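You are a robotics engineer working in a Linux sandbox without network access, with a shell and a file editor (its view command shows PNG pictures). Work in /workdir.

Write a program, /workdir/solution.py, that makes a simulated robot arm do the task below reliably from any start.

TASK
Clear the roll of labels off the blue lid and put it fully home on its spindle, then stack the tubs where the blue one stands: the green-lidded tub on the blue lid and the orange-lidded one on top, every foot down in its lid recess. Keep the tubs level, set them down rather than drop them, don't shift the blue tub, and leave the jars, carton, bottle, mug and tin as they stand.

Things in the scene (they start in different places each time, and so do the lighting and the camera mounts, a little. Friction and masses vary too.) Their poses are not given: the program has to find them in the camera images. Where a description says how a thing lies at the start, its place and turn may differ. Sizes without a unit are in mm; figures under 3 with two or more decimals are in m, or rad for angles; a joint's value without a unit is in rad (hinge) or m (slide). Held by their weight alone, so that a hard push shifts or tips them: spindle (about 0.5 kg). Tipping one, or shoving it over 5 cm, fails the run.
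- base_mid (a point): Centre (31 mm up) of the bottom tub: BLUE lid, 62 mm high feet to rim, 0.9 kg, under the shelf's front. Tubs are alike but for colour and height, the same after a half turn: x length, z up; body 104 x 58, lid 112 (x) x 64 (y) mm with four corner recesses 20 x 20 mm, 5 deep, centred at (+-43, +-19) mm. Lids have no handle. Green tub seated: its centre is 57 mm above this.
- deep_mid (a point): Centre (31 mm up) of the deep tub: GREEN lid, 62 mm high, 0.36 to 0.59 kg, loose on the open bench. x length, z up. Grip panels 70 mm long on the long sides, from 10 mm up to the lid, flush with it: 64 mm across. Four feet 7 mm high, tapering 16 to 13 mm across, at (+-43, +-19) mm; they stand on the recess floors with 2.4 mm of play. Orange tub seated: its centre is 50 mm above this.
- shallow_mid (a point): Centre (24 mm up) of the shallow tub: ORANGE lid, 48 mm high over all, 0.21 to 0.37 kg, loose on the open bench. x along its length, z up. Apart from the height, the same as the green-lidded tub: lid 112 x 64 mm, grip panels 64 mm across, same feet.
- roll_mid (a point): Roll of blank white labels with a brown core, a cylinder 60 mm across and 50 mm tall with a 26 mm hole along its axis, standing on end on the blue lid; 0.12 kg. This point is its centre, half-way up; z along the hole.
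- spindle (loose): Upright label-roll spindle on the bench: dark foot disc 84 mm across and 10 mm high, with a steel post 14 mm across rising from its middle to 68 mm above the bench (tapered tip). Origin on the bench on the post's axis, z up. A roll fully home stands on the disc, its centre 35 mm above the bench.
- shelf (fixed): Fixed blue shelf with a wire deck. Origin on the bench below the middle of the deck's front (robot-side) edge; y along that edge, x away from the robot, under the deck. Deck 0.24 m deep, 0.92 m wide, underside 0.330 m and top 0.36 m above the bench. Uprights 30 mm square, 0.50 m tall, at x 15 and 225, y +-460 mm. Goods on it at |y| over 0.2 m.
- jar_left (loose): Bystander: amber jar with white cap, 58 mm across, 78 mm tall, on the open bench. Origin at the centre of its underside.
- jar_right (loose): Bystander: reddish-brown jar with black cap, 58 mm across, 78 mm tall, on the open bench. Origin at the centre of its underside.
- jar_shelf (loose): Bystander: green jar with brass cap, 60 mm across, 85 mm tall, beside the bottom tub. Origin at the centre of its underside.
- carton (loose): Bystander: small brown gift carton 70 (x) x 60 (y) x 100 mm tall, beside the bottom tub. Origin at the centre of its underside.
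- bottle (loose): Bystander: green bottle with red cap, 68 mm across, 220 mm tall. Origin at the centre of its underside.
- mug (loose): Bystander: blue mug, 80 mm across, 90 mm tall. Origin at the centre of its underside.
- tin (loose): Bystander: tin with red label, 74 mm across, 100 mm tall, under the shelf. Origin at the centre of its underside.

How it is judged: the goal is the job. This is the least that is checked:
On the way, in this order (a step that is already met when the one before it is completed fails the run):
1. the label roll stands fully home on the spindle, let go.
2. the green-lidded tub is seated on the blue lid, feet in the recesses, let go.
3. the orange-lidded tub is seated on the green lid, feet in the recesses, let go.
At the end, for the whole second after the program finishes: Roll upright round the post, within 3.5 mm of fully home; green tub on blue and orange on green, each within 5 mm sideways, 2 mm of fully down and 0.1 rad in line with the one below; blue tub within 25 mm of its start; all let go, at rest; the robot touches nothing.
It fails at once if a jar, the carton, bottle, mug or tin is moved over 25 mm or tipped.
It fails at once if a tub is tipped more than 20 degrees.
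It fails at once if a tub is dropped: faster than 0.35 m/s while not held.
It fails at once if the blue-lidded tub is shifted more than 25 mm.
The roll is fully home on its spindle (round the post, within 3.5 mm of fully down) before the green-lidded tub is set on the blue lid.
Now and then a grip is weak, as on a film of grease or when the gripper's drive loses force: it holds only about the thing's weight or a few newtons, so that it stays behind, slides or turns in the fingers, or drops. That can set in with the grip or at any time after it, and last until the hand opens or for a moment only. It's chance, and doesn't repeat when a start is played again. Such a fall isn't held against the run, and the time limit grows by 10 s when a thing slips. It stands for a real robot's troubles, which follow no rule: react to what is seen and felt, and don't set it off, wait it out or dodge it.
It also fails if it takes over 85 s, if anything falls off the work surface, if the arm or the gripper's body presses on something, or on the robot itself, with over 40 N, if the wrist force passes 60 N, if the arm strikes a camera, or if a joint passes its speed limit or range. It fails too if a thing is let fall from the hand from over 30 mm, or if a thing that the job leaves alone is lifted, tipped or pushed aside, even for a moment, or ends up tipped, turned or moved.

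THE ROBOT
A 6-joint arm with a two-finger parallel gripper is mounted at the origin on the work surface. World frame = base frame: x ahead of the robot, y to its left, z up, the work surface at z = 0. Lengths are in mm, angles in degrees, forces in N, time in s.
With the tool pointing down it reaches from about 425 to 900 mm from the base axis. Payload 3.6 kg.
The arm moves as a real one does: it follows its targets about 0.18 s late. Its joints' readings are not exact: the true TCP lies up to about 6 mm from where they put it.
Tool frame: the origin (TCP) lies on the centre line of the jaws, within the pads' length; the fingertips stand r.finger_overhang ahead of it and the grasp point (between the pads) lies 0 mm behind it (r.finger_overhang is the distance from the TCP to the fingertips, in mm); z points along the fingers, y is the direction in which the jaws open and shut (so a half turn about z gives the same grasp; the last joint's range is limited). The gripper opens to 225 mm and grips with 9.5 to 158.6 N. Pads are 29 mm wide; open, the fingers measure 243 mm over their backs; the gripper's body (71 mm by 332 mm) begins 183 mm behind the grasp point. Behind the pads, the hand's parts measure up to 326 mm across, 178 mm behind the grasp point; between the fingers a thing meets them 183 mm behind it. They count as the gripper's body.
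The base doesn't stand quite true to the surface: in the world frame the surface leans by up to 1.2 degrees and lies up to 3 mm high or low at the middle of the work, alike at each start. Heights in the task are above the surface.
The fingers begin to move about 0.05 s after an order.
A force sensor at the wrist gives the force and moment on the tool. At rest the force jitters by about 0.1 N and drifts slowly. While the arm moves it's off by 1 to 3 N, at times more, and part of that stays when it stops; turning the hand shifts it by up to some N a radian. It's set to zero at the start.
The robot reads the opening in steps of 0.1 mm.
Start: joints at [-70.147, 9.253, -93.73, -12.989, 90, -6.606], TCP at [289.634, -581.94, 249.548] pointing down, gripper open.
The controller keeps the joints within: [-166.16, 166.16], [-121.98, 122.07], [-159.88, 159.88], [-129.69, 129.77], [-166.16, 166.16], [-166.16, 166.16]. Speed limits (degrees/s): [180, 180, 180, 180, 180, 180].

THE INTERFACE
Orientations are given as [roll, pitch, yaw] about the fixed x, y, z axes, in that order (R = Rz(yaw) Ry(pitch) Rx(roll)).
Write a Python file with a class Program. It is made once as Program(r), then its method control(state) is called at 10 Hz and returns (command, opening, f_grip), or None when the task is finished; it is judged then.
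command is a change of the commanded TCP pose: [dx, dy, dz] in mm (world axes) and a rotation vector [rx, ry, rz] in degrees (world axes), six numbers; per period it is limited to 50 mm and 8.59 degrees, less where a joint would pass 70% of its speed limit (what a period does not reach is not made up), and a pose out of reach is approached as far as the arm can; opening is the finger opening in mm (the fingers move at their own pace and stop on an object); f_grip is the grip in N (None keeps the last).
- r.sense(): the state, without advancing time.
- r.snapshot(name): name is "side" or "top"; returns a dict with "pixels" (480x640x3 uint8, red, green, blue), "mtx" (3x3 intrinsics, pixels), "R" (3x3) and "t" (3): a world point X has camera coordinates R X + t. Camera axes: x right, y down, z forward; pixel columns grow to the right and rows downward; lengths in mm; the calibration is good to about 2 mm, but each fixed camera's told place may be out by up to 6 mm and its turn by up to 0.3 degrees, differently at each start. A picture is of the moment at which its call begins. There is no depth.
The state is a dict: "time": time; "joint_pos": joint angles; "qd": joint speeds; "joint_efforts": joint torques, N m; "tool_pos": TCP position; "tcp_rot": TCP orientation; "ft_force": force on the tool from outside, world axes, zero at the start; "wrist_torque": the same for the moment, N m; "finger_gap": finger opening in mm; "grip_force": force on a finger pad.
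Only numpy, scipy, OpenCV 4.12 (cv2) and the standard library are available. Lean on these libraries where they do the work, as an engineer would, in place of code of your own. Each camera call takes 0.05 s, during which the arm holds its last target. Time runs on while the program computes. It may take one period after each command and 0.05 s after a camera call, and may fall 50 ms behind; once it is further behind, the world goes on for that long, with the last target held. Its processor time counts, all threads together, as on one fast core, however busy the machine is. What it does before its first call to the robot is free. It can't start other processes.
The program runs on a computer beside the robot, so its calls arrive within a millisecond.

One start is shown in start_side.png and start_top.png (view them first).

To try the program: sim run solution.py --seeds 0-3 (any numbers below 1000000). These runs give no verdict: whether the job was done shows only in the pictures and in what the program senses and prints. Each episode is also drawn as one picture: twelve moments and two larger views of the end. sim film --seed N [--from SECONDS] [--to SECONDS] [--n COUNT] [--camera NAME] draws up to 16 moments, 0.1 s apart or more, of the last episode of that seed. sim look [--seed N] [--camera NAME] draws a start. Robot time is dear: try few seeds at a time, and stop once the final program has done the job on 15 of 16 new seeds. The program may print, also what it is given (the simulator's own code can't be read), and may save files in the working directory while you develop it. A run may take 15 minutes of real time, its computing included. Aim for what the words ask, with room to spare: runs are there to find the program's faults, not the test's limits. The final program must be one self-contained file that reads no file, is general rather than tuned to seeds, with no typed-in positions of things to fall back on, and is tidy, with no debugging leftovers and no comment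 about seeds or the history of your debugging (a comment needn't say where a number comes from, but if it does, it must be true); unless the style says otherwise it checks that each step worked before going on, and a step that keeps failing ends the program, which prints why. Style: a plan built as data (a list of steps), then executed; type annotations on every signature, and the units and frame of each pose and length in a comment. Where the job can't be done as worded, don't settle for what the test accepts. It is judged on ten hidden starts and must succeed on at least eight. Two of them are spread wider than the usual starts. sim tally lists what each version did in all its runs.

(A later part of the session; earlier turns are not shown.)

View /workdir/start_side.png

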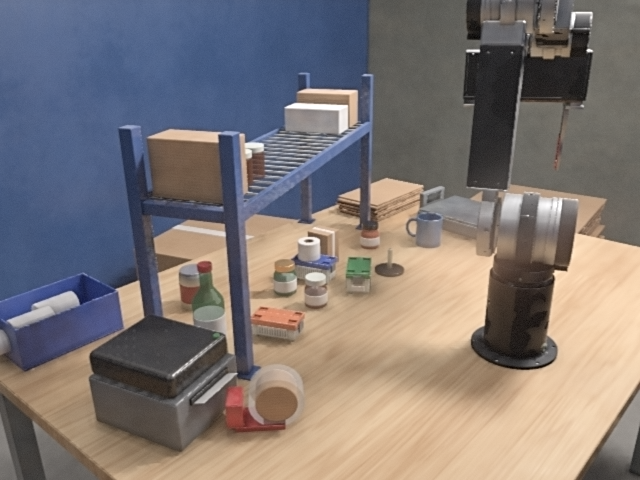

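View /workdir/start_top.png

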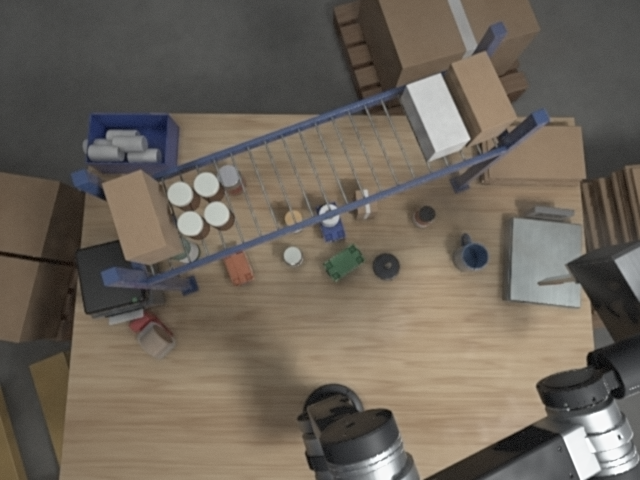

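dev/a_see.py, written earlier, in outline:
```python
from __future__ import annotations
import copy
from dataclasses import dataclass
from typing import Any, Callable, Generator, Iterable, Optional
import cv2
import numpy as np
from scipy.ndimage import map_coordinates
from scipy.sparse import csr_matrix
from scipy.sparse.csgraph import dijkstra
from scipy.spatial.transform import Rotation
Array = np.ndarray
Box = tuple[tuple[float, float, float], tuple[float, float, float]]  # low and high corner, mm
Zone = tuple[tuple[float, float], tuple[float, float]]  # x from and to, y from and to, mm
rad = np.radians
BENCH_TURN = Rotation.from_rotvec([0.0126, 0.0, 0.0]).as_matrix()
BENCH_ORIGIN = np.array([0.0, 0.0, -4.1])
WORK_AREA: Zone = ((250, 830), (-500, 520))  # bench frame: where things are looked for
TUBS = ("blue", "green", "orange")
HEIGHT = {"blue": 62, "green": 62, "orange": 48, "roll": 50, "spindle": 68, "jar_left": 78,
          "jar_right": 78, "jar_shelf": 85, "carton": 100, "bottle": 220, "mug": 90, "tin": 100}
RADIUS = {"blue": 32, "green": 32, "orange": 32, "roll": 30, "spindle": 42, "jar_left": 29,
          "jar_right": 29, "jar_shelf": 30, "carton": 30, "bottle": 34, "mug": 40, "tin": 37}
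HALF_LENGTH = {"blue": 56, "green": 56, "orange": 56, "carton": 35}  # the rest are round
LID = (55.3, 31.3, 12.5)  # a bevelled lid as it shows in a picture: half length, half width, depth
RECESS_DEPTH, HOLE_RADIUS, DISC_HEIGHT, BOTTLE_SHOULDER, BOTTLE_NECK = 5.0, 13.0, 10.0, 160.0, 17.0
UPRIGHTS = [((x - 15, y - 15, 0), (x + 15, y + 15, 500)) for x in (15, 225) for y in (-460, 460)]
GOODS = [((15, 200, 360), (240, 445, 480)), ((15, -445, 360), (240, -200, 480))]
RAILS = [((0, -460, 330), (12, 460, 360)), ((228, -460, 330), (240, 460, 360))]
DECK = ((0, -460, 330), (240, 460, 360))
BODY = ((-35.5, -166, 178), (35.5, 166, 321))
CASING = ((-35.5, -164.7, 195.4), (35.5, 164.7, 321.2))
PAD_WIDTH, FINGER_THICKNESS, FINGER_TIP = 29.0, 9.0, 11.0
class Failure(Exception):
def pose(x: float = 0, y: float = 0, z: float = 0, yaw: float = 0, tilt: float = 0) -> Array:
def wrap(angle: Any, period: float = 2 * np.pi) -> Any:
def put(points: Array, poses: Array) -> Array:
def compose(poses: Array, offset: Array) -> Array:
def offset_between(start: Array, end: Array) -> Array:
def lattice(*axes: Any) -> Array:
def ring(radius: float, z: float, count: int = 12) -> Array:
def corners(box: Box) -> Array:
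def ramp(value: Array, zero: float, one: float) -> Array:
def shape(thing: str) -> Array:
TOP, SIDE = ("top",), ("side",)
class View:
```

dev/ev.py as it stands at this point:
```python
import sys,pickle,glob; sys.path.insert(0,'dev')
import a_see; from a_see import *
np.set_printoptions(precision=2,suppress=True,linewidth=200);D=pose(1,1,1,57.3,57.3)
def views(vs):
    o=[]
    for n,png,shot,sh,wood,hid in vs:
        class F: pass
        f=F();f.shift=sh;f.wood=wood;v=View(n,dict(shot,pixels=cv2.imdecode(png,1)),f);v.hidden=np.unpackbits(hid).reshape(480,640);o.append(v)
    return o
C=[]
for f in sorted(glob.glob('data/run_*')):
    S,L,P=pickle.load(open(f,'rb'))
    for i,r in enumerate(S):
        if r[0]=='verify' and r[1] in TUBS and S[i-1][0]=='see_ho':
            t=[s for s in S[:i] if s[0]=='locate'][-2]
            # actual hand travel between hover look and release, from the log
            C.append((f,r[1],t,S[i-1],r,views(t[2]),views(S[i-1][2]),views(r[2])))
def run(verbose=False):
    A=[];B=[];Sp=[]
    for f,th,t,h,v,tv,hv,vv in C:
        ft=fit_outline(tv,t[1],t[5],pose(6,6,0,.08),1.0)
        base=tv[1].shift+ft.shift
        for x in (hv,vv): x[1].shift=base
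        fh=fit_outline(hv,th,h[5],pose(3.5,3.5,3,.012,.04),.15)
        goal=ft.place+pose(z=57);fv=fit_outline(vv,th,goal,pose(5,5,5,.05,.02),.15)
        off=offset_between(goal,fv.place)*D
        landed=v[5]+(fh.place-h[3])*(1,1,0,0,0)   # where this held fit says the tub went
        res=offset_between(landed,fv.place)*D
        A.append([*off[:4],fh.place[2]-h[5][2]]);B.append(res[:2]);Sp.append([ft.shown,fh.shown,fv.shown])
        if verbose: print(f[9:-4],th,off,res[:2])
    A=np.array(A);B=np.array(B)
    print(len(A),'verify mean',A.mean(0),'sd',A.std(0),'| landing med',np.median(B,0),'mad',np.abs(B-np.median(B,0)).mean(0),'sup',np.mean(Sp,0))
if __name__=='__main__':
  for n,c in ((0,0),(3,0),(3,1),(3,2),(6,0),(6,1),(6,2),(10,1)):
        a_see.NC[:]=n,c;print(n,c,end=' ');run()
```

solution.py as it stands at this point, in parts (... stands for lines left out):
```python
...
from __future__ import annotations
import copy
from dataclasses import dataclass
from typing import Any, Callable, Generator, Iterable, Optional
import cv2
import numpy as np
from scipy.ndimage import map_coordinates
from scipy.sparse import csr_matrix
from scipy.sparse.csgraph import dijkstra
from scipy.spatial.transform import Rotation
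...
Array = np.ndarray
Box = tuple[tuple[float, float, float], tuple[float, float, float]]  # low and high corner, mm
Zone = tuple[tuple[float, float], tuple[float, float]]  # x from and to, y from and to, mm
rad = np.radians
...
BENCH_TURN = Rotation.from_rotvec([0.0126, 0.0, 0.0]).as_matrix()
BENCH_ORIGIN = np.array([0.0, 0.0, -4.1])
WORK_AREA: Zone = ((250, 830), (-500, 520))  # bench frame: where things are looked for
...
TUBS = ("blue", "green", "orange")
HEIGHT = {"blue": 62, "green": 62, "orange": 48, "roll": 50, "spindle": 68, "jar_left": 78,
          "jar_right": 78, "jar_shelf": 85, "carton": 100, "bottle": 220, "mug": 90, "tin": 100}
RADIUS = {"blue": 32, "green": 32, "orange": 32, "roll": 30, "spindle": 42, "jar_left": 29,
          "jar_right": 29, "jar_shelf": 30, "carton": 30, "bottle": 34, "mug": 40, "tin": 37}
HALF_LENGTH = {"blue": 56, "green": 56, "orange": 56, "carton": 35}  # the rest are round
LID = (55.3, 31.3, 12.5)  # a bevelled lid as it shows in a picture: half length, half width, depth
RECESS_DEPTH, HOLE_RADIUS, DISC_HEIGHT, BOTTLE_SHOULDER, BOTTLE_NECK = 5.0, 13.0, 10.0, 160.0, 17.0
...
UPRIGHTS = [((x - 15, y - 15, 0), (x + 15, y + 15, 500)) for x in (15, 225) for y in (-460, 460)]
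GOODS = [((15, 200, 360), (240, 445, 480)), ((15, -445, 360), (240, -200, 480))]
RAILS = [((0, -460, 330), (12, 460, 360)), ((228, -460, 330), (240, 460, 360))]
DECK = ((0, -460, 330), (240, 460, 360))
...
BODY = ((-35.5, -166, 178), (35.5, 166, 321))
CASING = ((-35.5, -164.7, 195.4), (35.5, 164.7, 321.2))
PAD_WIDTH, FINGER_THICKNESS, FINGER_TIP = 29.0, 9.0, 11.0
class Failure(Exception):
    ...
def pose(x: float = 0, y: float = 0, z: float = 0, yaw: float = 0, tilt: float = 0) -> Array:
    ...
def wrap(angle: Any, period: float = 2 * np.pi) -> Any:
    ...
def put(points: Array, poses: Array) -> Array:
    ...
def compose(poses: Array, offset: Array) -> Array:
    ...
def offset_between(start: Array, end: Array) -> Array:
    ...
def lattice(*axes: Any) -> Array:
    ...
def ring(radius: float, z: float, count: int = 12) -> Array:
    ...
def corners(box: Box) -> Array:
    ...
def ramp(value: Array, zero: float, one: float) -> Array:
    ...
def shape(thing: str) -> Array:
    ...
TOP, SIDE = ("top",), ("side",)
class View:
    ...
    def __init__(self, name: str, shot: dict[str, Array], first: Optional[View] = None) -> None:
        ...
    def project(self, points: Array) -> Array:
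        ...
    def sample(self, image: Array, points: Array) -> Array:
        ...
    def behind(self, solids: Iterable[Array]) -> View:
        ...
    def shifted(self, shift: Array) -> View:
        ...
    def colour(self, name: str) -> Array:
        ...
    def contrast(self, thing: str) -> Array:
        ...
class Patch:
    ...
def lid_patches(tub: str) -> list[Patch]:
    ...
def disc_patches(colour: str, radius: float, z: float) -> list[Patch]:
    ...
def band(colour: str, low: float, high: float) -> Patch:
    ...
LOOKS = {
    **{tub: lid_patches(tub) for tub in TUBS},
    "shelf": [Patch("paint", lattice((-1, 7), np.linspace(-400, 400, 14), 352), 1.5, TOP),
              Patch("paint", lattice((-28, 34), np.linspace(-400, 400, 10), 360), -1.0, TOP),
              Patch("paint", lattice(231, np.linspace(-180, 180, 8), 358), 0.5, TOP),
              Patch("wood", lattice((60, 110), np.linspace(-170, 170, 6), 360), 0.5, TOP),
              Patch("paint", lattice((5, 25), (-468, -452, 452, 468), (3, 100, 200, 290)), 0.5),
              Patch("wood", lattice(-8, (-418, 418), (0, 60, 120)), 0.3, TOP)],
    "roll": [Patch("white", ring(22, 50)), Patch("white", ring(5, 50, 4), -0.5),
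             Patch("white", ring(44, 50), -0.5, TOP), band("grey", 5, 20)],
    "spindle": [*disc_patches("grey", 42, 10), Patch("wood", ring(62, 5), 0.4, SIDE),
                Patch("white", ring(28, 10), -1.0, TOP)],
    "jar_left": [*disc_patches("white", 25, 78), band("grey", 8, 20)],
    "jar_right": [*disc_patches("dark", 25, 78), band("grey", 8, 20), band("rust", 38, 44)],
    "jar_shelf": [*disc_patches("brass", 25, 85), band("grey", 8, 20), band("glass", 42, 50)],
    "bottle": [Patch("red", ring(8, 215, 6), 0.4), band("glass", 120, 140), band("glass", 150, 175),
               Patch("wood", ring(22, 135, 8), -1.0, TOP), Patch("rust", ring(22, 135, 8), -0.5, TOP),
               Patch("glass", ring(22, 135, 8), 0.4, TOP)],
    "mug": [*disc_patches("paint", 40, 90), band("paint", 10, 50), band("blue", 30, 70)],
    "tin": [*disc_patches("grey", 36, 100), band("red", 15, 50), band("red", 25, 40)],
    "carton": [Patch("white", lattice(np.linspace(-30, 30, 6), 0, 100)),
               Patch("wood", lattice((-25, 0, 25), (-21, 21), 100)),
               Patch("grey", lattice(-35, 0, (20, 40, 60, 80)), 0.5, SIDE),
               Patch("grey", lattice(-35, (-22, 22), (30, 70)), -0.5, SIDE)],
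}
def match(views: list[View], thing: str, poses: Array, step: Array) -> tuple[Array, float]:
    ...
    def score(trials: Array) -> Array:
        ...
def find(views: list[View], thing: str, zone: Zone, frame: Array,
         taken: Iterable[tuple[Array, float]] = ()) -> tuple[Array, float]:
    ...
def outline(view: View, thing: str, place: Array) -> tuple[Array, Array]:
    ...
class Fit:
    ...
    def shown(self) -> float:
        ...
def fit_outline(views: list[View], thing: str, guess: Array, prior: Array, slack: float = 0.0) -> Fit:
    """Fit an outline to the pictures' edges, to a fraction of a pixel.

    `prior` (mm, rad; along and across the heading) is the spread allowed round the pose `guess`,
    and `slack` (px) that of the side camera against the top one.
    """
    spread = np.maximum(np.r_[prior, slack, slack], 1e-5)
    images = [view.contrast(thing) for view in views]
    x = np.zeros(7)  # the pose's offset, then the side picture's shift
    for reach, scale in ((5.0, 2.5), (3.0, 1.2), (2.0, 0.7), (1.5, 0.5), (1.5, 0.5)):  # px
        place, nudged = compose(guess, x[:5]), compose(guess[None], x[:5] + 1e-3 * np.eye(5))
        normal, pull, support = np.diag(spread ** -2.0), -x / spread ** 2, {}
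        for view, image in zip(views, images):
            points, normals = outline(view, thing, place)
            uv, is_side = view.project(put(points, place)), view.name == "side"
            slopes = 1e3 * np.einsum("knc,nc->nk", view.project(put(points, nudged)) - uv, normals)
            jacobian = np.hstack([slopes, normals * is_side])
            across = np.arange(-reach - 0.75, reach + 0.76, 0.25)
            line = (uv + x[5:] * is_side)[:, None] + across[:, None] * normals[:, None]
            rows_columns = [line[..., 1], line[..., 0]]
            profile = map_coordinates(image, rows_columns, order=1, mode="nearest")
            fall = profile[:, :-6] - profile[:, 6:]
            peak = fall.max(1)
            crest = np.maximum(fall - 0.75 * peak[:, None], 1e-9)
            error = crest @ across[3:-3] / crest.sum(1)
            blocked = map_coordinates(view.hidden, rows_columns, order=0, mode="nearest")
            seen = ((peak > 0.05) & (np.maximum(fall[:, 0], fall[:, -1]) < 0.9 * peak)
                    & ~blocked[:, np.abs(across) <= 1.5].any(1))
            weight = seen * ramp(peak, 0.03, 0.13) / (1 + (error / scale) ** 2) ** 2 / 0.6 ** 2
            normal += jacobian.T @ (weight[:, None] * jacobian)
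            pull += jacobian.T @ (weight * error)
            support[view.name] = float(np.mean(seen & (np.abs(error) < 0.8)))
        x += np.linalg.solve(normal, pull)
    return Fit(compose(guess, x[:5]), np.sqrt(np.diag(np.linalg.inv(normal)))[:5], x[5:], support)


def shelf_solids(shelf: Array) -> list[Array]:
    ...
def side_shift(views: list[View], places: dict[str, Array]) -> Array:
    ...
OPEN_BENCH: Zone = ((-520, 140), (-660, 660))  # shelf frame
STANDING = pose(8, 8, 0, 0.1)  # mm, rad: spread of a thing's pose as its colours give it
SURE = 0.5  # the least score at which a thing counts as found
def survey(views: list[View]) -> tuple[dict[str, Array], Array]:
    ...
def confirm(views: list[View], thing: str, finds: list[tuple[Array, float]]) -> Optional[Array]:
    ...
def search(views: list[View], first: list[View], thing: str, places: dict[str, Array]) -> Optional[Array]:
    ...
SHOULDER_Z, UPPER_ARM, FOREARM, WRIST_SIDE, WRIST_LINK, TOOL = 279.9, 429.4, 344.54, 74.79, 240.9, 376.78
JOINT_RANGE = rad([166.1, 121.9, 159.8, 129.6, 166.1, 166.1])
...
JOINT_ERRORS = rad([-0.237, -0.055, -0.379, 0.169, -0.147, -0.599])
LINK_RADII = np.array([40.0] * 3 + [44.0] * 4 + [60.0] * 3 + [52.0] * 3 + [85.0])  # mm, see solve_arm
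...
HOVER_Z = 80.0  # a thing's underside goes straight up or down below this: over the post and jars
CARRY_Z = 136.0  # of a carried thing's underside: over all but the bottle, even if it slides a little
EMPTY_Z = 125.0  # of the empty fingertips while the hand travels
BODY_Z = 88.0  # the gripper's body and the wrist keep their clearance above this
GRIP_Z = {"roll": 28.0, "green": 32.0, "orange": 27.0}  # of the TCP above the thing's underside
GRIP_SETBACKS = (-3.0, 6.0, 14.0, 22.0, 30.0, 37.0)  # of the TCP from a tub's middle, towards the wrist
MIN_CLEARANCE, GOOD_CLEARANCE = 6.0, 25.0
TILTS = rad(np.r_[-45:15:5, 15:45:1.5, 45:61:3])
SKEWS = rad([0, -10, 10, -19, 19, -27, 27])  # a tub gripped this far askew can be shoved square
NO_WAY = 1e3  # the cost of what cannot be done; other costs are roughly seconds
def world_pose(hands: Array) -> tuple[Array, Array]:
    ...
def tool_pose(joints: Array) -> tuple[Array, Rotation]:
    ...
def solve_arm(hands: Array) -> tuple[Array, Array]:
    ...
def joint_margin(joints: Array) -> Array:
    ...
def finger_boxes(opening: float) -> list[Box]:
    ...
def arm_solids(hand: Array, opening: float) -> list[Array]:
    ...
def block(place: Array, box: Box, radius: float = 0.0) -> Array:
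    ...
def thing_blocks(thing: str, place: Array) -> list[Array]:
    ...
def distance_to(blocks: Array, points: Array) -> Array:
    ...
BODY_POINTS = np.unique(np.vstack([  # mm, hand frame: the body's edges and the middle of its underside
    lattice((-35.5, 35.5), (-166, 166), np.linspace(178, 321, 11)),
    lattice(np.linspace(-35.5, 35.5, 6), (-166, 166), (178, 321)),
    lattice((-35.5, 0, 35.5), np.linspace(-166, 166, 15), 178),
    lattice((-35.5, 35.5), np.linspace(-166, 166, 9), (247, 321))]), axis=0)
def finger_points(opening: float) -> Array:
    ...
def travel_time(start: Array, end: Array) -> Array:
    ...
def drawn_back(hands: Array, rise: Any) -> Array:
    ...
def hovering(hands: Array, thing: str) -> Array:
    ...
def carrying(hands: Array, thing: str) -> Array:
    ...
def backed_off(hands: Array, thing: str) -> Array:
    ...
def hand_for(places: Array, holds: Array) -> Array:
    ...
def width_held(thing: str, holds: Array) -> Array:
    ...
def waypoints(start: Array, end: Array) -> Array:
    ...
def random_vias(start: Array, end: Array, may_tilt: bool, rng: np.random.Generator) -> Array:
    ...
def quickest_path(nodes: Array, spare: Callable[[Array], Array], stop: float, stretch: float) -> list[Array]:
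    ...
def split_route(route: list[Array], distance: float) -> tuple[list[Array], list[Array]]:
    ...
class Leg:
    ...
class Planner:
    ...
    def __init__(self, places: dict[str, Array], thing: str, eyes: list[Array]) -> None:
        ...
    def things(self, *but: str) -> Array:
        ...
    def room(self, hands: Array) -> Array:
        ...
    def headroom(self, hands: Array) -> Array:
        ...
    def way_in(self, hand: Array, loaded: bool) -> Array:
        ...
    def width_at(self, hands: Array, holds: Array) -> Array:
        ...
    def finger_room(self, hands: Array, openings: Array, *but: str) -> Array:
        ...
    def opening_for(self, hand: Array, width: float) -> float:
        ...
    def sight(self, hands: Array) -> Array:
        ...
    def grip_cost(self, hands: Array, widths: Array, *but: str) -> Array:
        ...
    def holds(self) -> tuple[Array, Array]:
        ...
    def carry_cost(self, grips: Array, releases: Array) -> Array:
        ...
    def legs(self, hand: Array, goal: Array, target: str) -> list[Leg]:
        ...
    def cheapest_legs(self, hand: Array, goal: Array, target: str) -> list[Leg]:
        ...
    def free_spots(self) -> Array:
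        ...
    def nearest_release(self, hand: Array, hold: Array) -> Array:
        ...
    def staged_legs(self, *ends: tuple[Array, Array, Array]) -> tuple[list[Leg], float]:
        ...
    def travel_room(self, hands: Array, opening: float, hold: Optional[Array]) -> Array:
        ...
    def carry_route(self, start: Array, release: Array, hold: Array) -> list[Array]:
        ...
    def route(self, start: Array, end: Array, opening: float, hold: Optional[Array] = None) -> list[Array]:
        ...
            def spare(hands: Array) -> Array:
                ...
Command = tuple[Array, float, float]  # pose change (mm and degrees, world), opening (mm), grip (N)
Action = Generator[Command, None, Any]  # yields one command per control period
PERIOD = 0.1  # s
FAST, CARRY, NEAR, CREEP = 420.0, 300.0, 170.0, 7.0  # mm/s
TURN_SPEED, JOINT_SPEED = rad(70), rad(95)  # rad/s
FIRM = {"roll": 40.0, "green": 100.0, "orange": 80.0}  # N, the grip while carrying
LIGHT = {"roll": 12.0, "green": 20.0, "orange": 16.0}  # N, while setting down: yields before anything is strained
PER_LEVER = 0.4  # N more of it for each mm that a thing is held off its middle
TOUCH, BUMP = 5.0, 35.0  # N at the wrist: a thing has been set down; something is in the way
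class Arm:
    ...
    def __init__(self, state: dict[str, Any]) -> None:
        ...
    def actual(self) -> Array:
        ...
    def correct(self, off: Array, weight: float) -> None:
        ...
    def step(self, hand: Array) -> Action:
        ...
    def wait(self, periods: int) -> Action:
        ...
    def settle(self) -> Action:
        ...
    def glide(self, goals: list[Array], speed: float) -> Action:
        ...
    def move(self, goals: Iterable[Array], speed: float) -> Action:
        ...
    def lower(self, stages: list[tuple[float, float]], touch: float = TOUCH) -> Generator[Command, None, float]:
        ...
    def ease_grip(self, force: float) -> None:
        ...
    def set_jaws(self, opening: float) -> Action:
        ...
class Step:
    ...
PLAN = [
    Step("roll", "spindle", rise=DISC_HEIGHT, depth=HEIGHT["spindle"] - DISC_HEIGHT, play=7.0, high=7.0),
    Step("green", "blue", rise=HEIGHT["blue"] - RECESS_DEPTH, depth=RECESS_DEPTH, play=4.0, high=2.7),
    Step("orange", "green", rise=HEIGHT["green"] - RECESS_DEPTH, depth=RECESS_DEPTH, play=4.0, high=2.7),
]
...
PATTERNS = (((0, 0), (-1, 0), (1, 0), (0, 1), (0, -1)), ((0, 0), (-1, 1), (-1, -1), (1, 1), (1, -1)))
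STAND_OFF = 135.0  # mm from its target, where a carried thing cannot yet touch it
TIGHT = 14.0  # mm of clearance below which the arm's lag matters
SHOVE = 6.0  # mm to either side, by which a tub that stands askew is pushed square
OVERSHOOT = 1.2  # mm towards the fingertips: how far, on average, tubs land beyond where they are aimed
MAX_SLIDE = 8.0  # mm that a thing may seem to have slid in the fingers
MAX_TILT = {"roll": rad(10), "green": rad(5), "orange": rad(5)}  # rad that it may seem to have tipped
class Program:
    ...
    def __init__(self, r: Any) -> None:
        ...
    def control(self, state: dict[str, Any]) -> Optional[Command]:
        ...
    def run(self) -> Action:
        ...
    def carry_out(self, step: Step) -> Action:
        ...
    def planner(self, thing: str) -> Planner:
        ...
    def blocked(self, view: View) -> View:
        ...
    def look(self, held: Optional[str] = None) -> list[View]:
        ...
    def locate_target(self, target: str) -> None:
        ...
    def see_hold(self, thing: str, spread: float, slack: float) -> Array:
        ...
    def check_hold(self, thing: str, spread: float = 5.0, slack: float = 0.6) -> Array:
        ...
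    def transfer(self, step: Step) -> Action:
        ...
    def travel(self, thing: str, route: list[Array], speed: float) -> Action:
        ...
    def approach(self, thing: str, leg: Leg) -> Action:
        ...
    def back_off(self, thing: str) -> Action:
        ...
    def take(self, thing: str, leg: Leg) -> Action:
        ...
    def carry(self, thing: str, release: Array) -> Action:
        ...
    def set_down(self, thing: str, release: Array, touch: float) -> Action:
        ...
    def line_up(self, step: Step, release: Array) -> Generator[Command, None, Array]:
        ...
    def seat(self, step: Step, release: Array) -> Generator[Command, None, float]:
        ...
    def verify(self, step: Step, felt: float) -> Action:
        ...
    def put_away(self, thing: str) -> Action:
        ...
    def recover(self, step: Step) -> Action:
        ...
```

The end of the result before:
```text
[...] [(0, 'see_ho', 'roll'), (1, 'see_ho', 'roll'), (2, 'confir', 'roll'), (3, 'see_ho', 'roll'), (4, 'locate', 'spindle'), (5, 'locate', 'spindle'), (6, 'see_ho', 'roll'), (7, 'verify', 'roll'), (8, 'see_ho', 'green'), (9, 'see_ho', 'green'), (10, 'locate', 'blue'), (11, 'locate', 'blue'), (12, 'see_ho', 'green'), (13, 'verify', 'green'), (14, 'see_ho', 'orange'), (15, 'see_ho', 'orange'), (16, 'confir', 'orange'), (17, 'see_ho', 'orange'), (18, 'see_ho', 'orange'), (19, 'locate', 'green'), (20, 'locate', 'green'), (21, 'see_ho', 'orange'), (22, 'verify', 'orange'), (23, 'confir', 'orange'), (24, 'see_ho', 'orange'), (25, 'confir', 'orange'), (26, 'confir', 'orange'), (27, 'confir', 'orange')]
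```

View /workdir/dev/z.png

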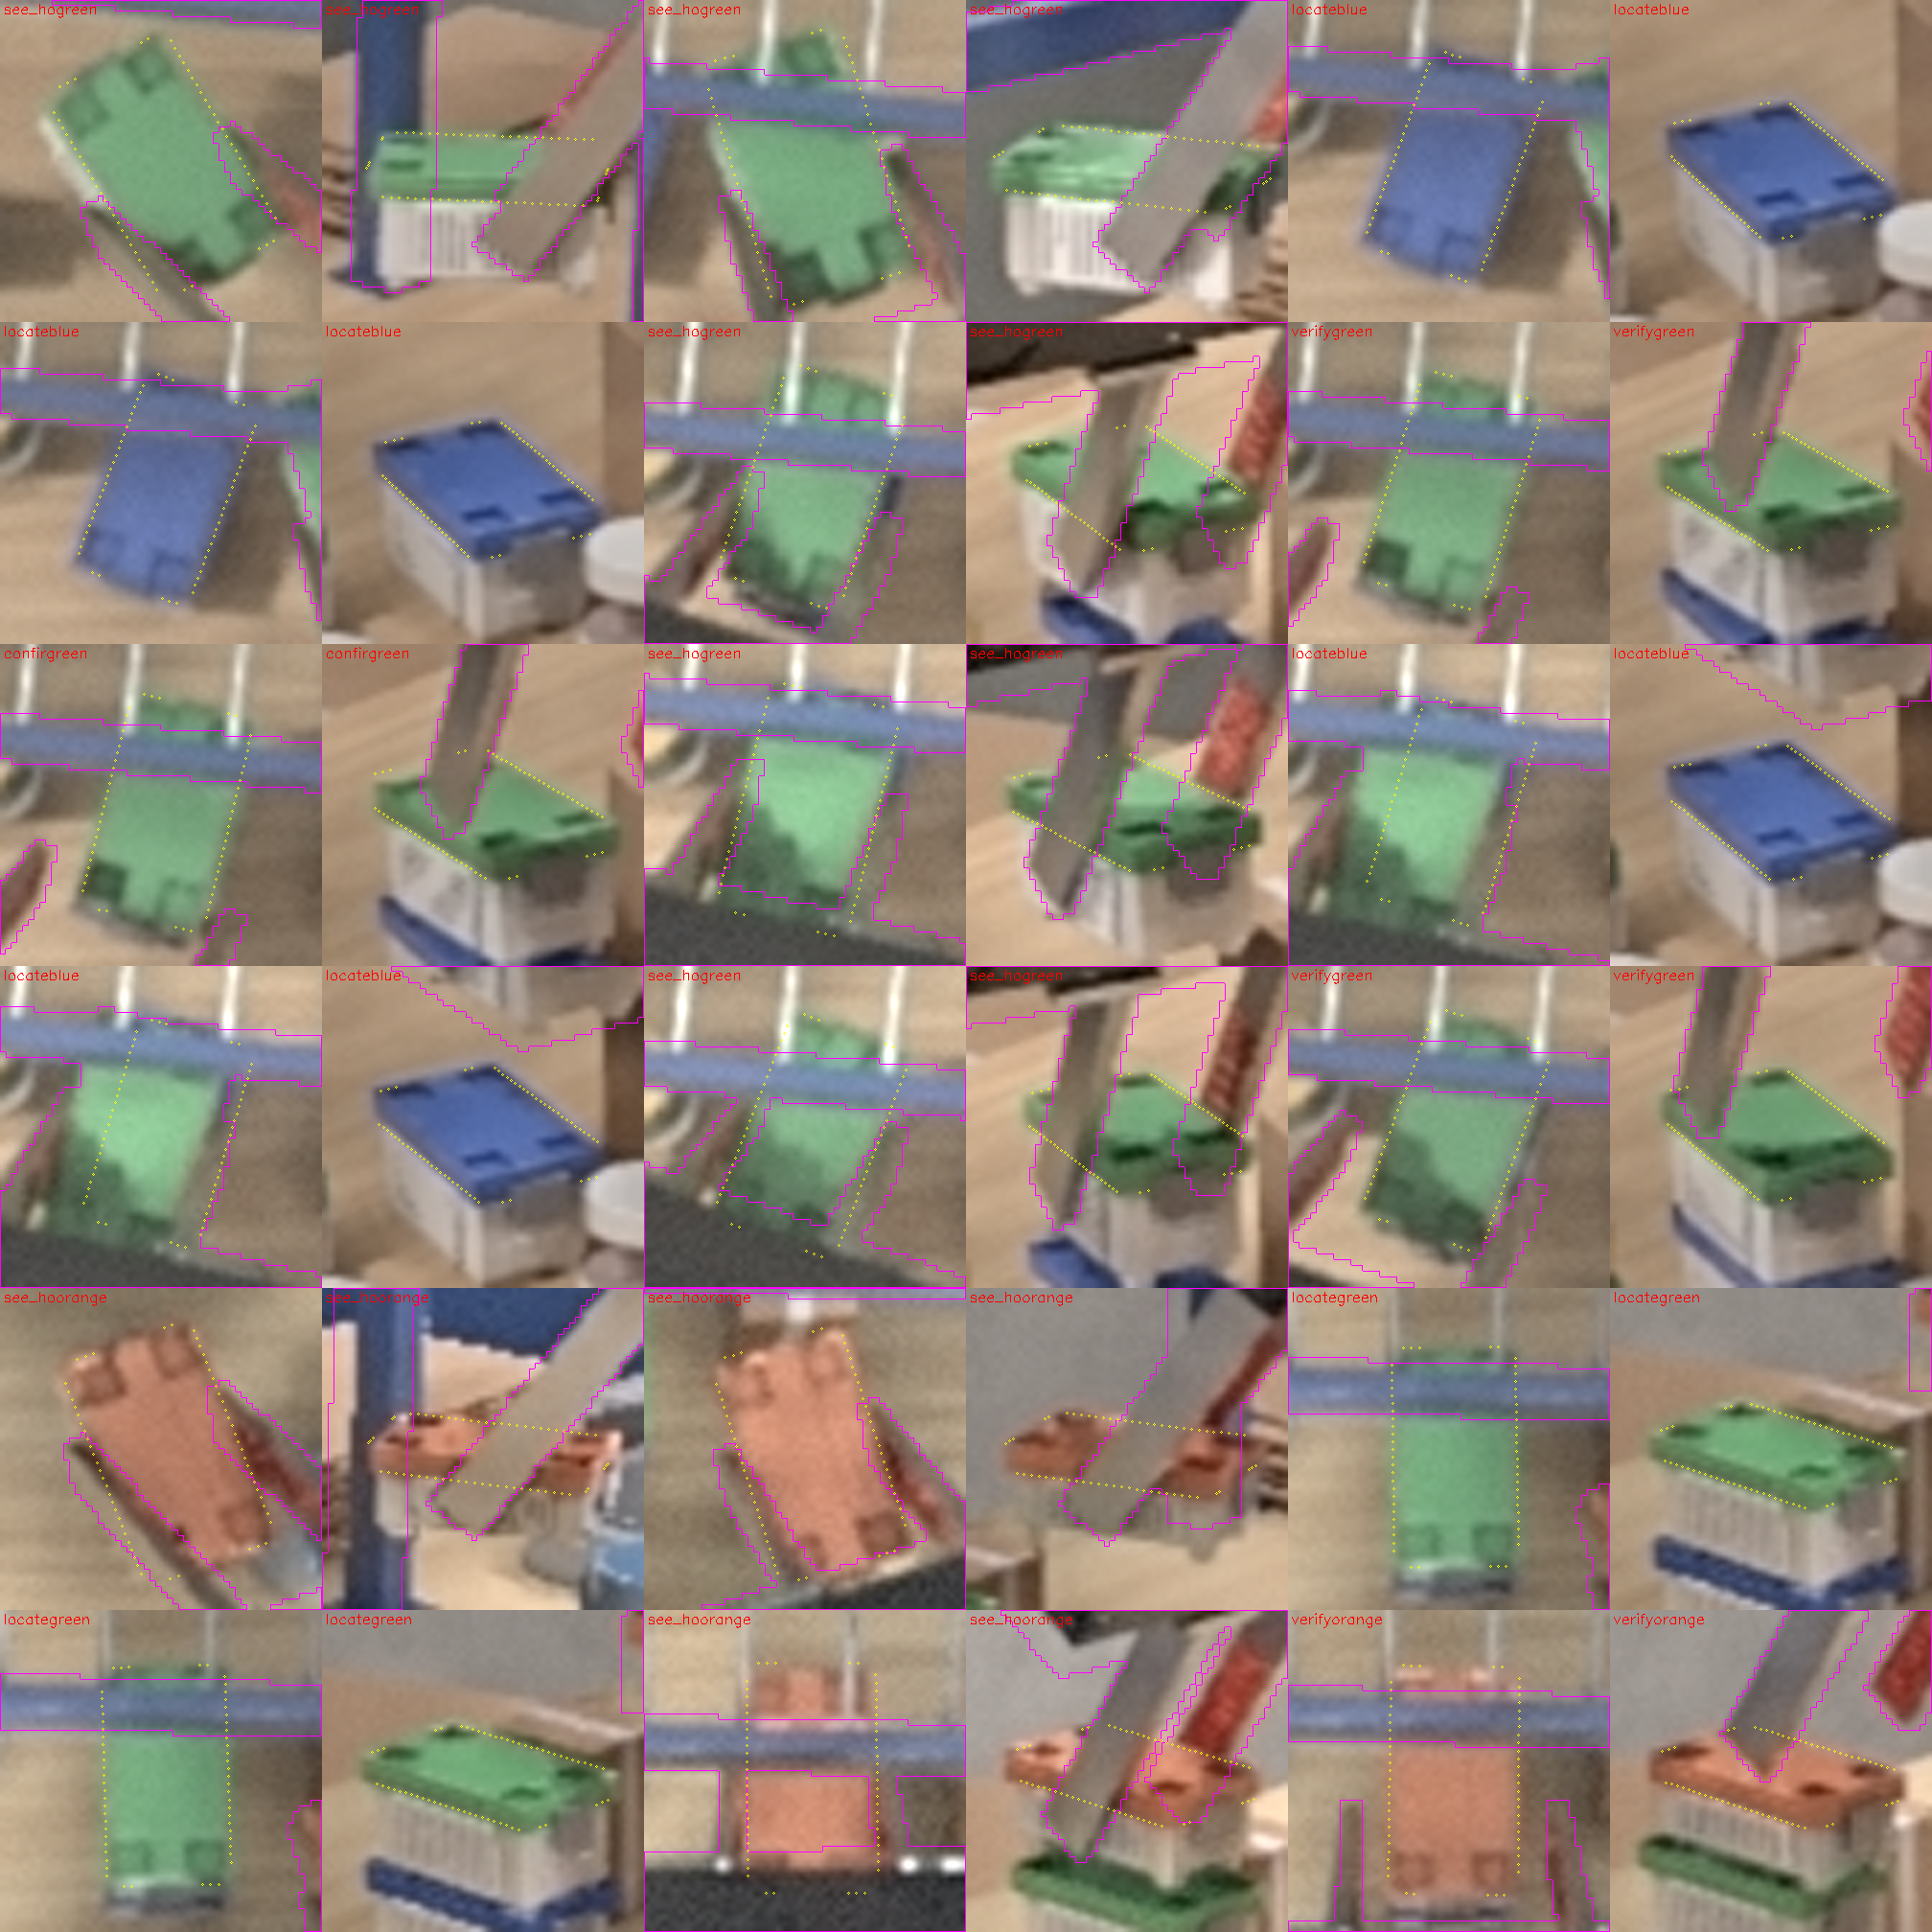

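```bash
cd /workdir; export OMP_NUM_THREADS=1 OPENBLAS_NUM_THREADS=1; cat > dev/ev2.py <<'E'
import sys,pickle,glob; sys.path.insert(0,'dev')
import a_see; from a_see import *
from ev import views,D
C=[]
for f in sorted(glob.glob('data/run_*')):
    S,L,P=pickle.load(open(f,'rb'))
    for i,r in enumerate(S):
        if r[0]=='verify' and r[1] in TUBS and S[i-1][0]=='see_ho':
            if (f[9:-4],i) in (('5538_40',17),('6410_29',22)): continue
            t=[s for s in S[:i] if s[0]=='locate'][-2:]
            if f[9:-4]=='5538_40' and i==23: t=S[14:16]
            C.append((f,r[1],t,S[i-1],r,views(t[0][2]),views(S[i-1][2]),views(r[2])))
def errs(view,thing,place,shift):
    pts,n=outline(view,thing,place);uv=view.project(put(pts,place))+shift*(view.name=='side')
    ac=np.arange(-3.25,3.26,.25);line=uv[:,None]+ac[:,None]*n[:,None];rc=[line[...,1],line[...,0]]
    pr=map_coordinates(view.contrast(thing),rc,order=1);fall=pr[:,:-6]-pr[:,6:];pk=fall.max(1);cr=np.maximum(fall-.75*pk[:,None],1e-9);e=cr@ac[3:-3]/cr.sum(1)
    ok=(pk>.08)&~map_coordinates(view.hidden,rc,order=0).any(1)
    g=lambda m: np.median(e[m&ok]) if (m&ok).sum()>1 else np.nan
    lg=np.abs(pts[:,1])>31;return (g(lg&(pts[:,1]>0))+g(lg&(pts[:,1]<0)))/2,(g(~lg&(pts[:,0]>0))+g(~lg&(pts[:,0]<0)))/2
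if __name__=='__main__':
  R={}
  for f,th,t,h,v,tv,hv,vv in C:
    for rec,vs in ((t[0],tv),(v,vv)):
        R.setdefault((rec[0],rec[1]),[]).append([x for w in vs for x in errs(w,rec[1],rec[3],rec[4])])
  for k,a in R.items(): a=np.array(a);print(k,'mean',np.nanmean(a,0),'sd',np.nanstd(a,0),'n',np.isfinite(a).sum(0),a[:,0])
E
python3 dev/ev2.py 2>&1 | grep -v -i warn
```

```text
('locate', 'blue') mean [ 0.22 -0.18 -0.44 -0.49] sd [0.32 0.07 0.38 0.39] n [15  2 15 15] [-0.2   0.49  0.8   0.37  0.5   0.05  0.28  0.44 -0.05 -0.05 -0.05 -0.23  0.    0.74  0.26]
('verify', 'green') mean [ 0.15 -0.31 -0.2  -0.17] sd [0.32 0.14 0.35 0.19] n [15  3 15 15] [ 0.71 -0.09  0.16 -0.08 -0.13  0.02  0.14  0.13  0.68 -0.   -0.21  0.06 -0.26  0.59  0.59]
('locate', 'green') mean [ 0.16 -0.12 -0.24 -0.27] sd [0.25 0.23 0.16 0.2 ] n [12  3 12 12] [-0.27  0.38  0.18  0.26  0.16  0.09 -0.09  0.19  0.01 -0.03  0.74  0.26]
('verify', 'orange') mean [ 0.18 -0.24  0.02  0.01] sd [0.24 0.39 0.27 0.3 ] n [12  4 12 12] [-0.09  0.31  0.58 -0.14  0.14  0.51  0.02  0.05  0.11  0.07  0.57  0.02]
```

```bash
cd /workdir; export OMP_NUM_THREADS=1 OPENBLAS_NUM_THREADS=1; cat > dev/ev3.py <<'E'
import sys; sys.path.insert(0,'dev')
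import a_see; from ev2 import *
def fit2(views, thing, guess, prior, slack, B, SC, SB):
    spread = np.maximum(np.r_[prior, slack, slack, B, SB], 1e-5)
    images = [view.contrast(thing) for view in views]
    x = np.zeros(9)
    for reach, scale in zip((5.0,3,2,2 if SC[-1]>.6 else 1.5,2 if SC[-1]>.6 else 1.5),SC):
        place, nudged = compose(guess, x[:5]), compose(guess[None], x[:5] + 1e-3 * np.eye(5))
        normal, pull, support = np.diag(spread ** -2.0), -x / spread ** 2, {}
        for view, image in zip(views, images):
            points, normals = outline(view, thing, place)
            uv, is_side = view.project(put(points, place)), view.name == "side"
            slopes = 1e3 * np.einsum("knc,nc->nk", view.project(put(points, nudged)) - uv, normals)
            lg=np.column_stack([(np.abs(points[:,1])>31)*(not is_side),np.full(len(uv),is_side)])*1.
            jacobian = np.hstack([slopes, normals * is_side,lg])
            across = np.arange(-reach - 0.75, reach + 0.76, 0.25)
            line = (uv + x[5:7] * is_side+(lg@x[7:])[:,None]*normals)[:, None] + across[:, None] * normals[:, None]
            rc = [line[..., 1], line[..., 0]]
            profile = map_coordinates(image, rc, order=1, mode="nearest")
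            fall = profile[:, :-6] - profile[:, 6:]
            peak = fall.max(1)
            crest = np.maximum(fall - 0.75 * peak[:, None], 1e-9)
            error = crest @ across[3:-3] / crest.sum(1)
            blocked = map_coordinates(view.hidden, rc, order=0, mode="nearest")
            seen = ((peak > 0.05) & (np.maximum(fall[:, 0], fall[:, -1]) < 0.9 * peak) & ~blocked[:, np.abs(across) <= 1.5].any(1))
            weight = seen * ramp(peak, 0.03, 0.13) / (1 + (error / scale) ** 2) ** 2 / 0.6 ** 2
            normal += jacobian.T @ (weight[:, None] * jacobian)
            pull += jacobian.T @ (weight * error)
            support[view.name] = float(np.mean(seen & (np.abs(error) < 0.8)))
        x += np.linalg.solve(normal, pull)
    return Fit(compose(guess, x[:5]), None, x[5:7], support)
def run(*o,verbose=False):
    A=[];B=[];M=[]
    for f,th,t,h,v,tv,hv,vv in C:
        fs=[fit2(tv,q[1],q[5],pose(6,6,0,.08),1.0,*o) for q in t];ft=fs[fs[1].shown>fs[0].shown+.03]
        M.append(np.abs(offset_between(fs[0].place,fs[1].place)*D)[[0,1,3]])
        for x in (hv,vv): x[1].shift=tv[1].shift+ft.shift
        fh=fit2(hv,th,h[5],pose(3.5,3.5,3,.012,.04),.15,*o)
        goal=ft.place+pose(z=57);fv=fit2(vv,th,goal,pose(5,5,5,.05,.02),.15,*o)
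        off=offset_between(goal,fv.place)*D
        res=offset_between(v[5]+(fh.place-h[3])*(1,1,0,0,0),fv.place)*D
        A.append([*off[:4],fh.place[2]-h[5][2]]);B.append(res[:2])
        if verbose: print(f[9:-4],th,off,res[:2],M[-1])
    A=np.array(A);B=np.array(B)
    print(o,'\n   verify mean',A.mean(0),'sd',A.std(0),'| land',np.median(B,0),np.abs(B-np.median(B,0)).mean(0),'multi',np.mean(M,0))
if __name__=='__main__':
  for SC in ((2.5,1.2,.7,.5,.5),(2.5,1.5,1,.8,.8),(2.5,1.8,1.3,1.2,1.2),(2.5,2,1.8,1.8,1.8)):
    for B,SB in ((0,0),(.4,0),(.4,.3)): run(B,SC,SB)
E
python3 dev/ev3.py
```

```text
(0, (2.5, 1.2, 0.7, 0.5, 0.5), 0) 
   verify mean [ 0.37 -0.29 -0.93  0.04 -1.3 ] sd [1.49 1.29 1.4  0.97 1.49] | land [ 0.46 -0.46] [1.1  0.88] multi [0.34 0.15 0.31]
(0.4, (2.5, 1.2, 0.7, 0.5, 0.5), 0) 
   verify mean [ 0.48 -0.45 -1.01  0.08 -1.3 ] sd [1.32 1.45 1.44 1.08 1.6 ] | land [ 0.49 -0.62] [1.01 0.82] multi [0.38 0.06 0.19]
(0.4, (2.5, 1.2, 0.7, 0.5, 0.5), 0.3) 
   verify mean [ 0.6  -0.35 -1.28  0.23 -1.41] sd [1.66 1.57 1.33 1.1  1.72] | land [ 0.09 -0.63] [1.44 0.72] multi [0.29 0.05 0.14]
(0, (2.5, 1.5, 1, 0.8, 0.8), 0) 
   verify mean [ 0.65 -0.42 -1.02  0.14 -1.32] sd [1.3  1.32 1.34 1.29 1.69] | land [ 0.59 -0.77] [1.15 0.92] multi [0.23 0.16 0.3 ]
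(0.4, (2.5, 1.5, 1, 0.8, 0.8), 0) 
   verify mean [ 0.64 -0.46 -1.05  0.1  -1.21] sd [1.4  1.53 1.34 1.44 1.68] | land [ 0.17 -0.91] [1.08 0.83] multi [0.23 0.03 0.11]
(0.4, (2.5, 1.5, 1, 0.8, 0.8), 0.3) 
   verify mean [ 0.8  -0.44 -1.23  0.21 -1.34] sd [1.82 1.63 1.37 1.49 1.89] | land [ 0.4 -0.8] [1.29 0.87] multi [0.17 0.02 0.07]
(0, (2.5, 1.8, 1.3, 1.2, 1.2), 0) 
   verify mean [ 0.93 -0.35 -1.16  0.25 -1.36] sd [1.81 1.51 1.32 1.53 1.76] | land [ 0.41 -0.75] [1.19 0.87] multi [0.12 0.12 0.18]
(0.4, (2.5, 1.8, 1.3, 1.2, 1.2), 0) 
   verify mean [ 0.98 -0.48 -1.21  0.15 -1.3 ] sd [1.84 1.69 1.27 1.68 1.76] | land [ 0.19 -1.06] [1.14 0.97] multi [0.12 0.03 0.1 ]
(0.4, (2.5, 1.8, 1.3, 1.2, 1.2), 0.3) 
   verify mean [ 0.74 -0.49 -1.25  0.21 -1.39] sd [1.85 1.67 1.4  1.64 2.06] | land [ 0.4  -0.89] [1.55 0.98] multi [0.08 0.01 0.06]
(0, (2.5, 2, 1.8, 1.8, 1.8), 0) 
   verify mean [ 1.02 -0.27 -1.19  0.15 -1.49] sd [2.32 1.45 1.32 1.51 1.96] | land [ 0.04 -0.69] [1.37 1.03] multi [0.1  0.06 0.13]
(0.4, (2.5, 2, 1.8, 1.8, 1.8), 0) 
   verify mean [ 1.13 -0.5  -1.31  0.17 -1.37] sd [2.23 1.75 1.29 1.82 1.84] | land [ 0.01 -0.98] [1.22 1.08] multi [0.1  0.02 0.08]
(0.4, (2.5, 2, 1.8, 1.8, 1.8), 0.3) 
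   verify mean [ 0.74 -0.53 -1.28  0.22 -1.49] sd [1.9  1.72 1.42 1.8  2.21] | land [ 0.21 -0.93] [1.66 1.14] multi [0.07 0.02 0.05]
```

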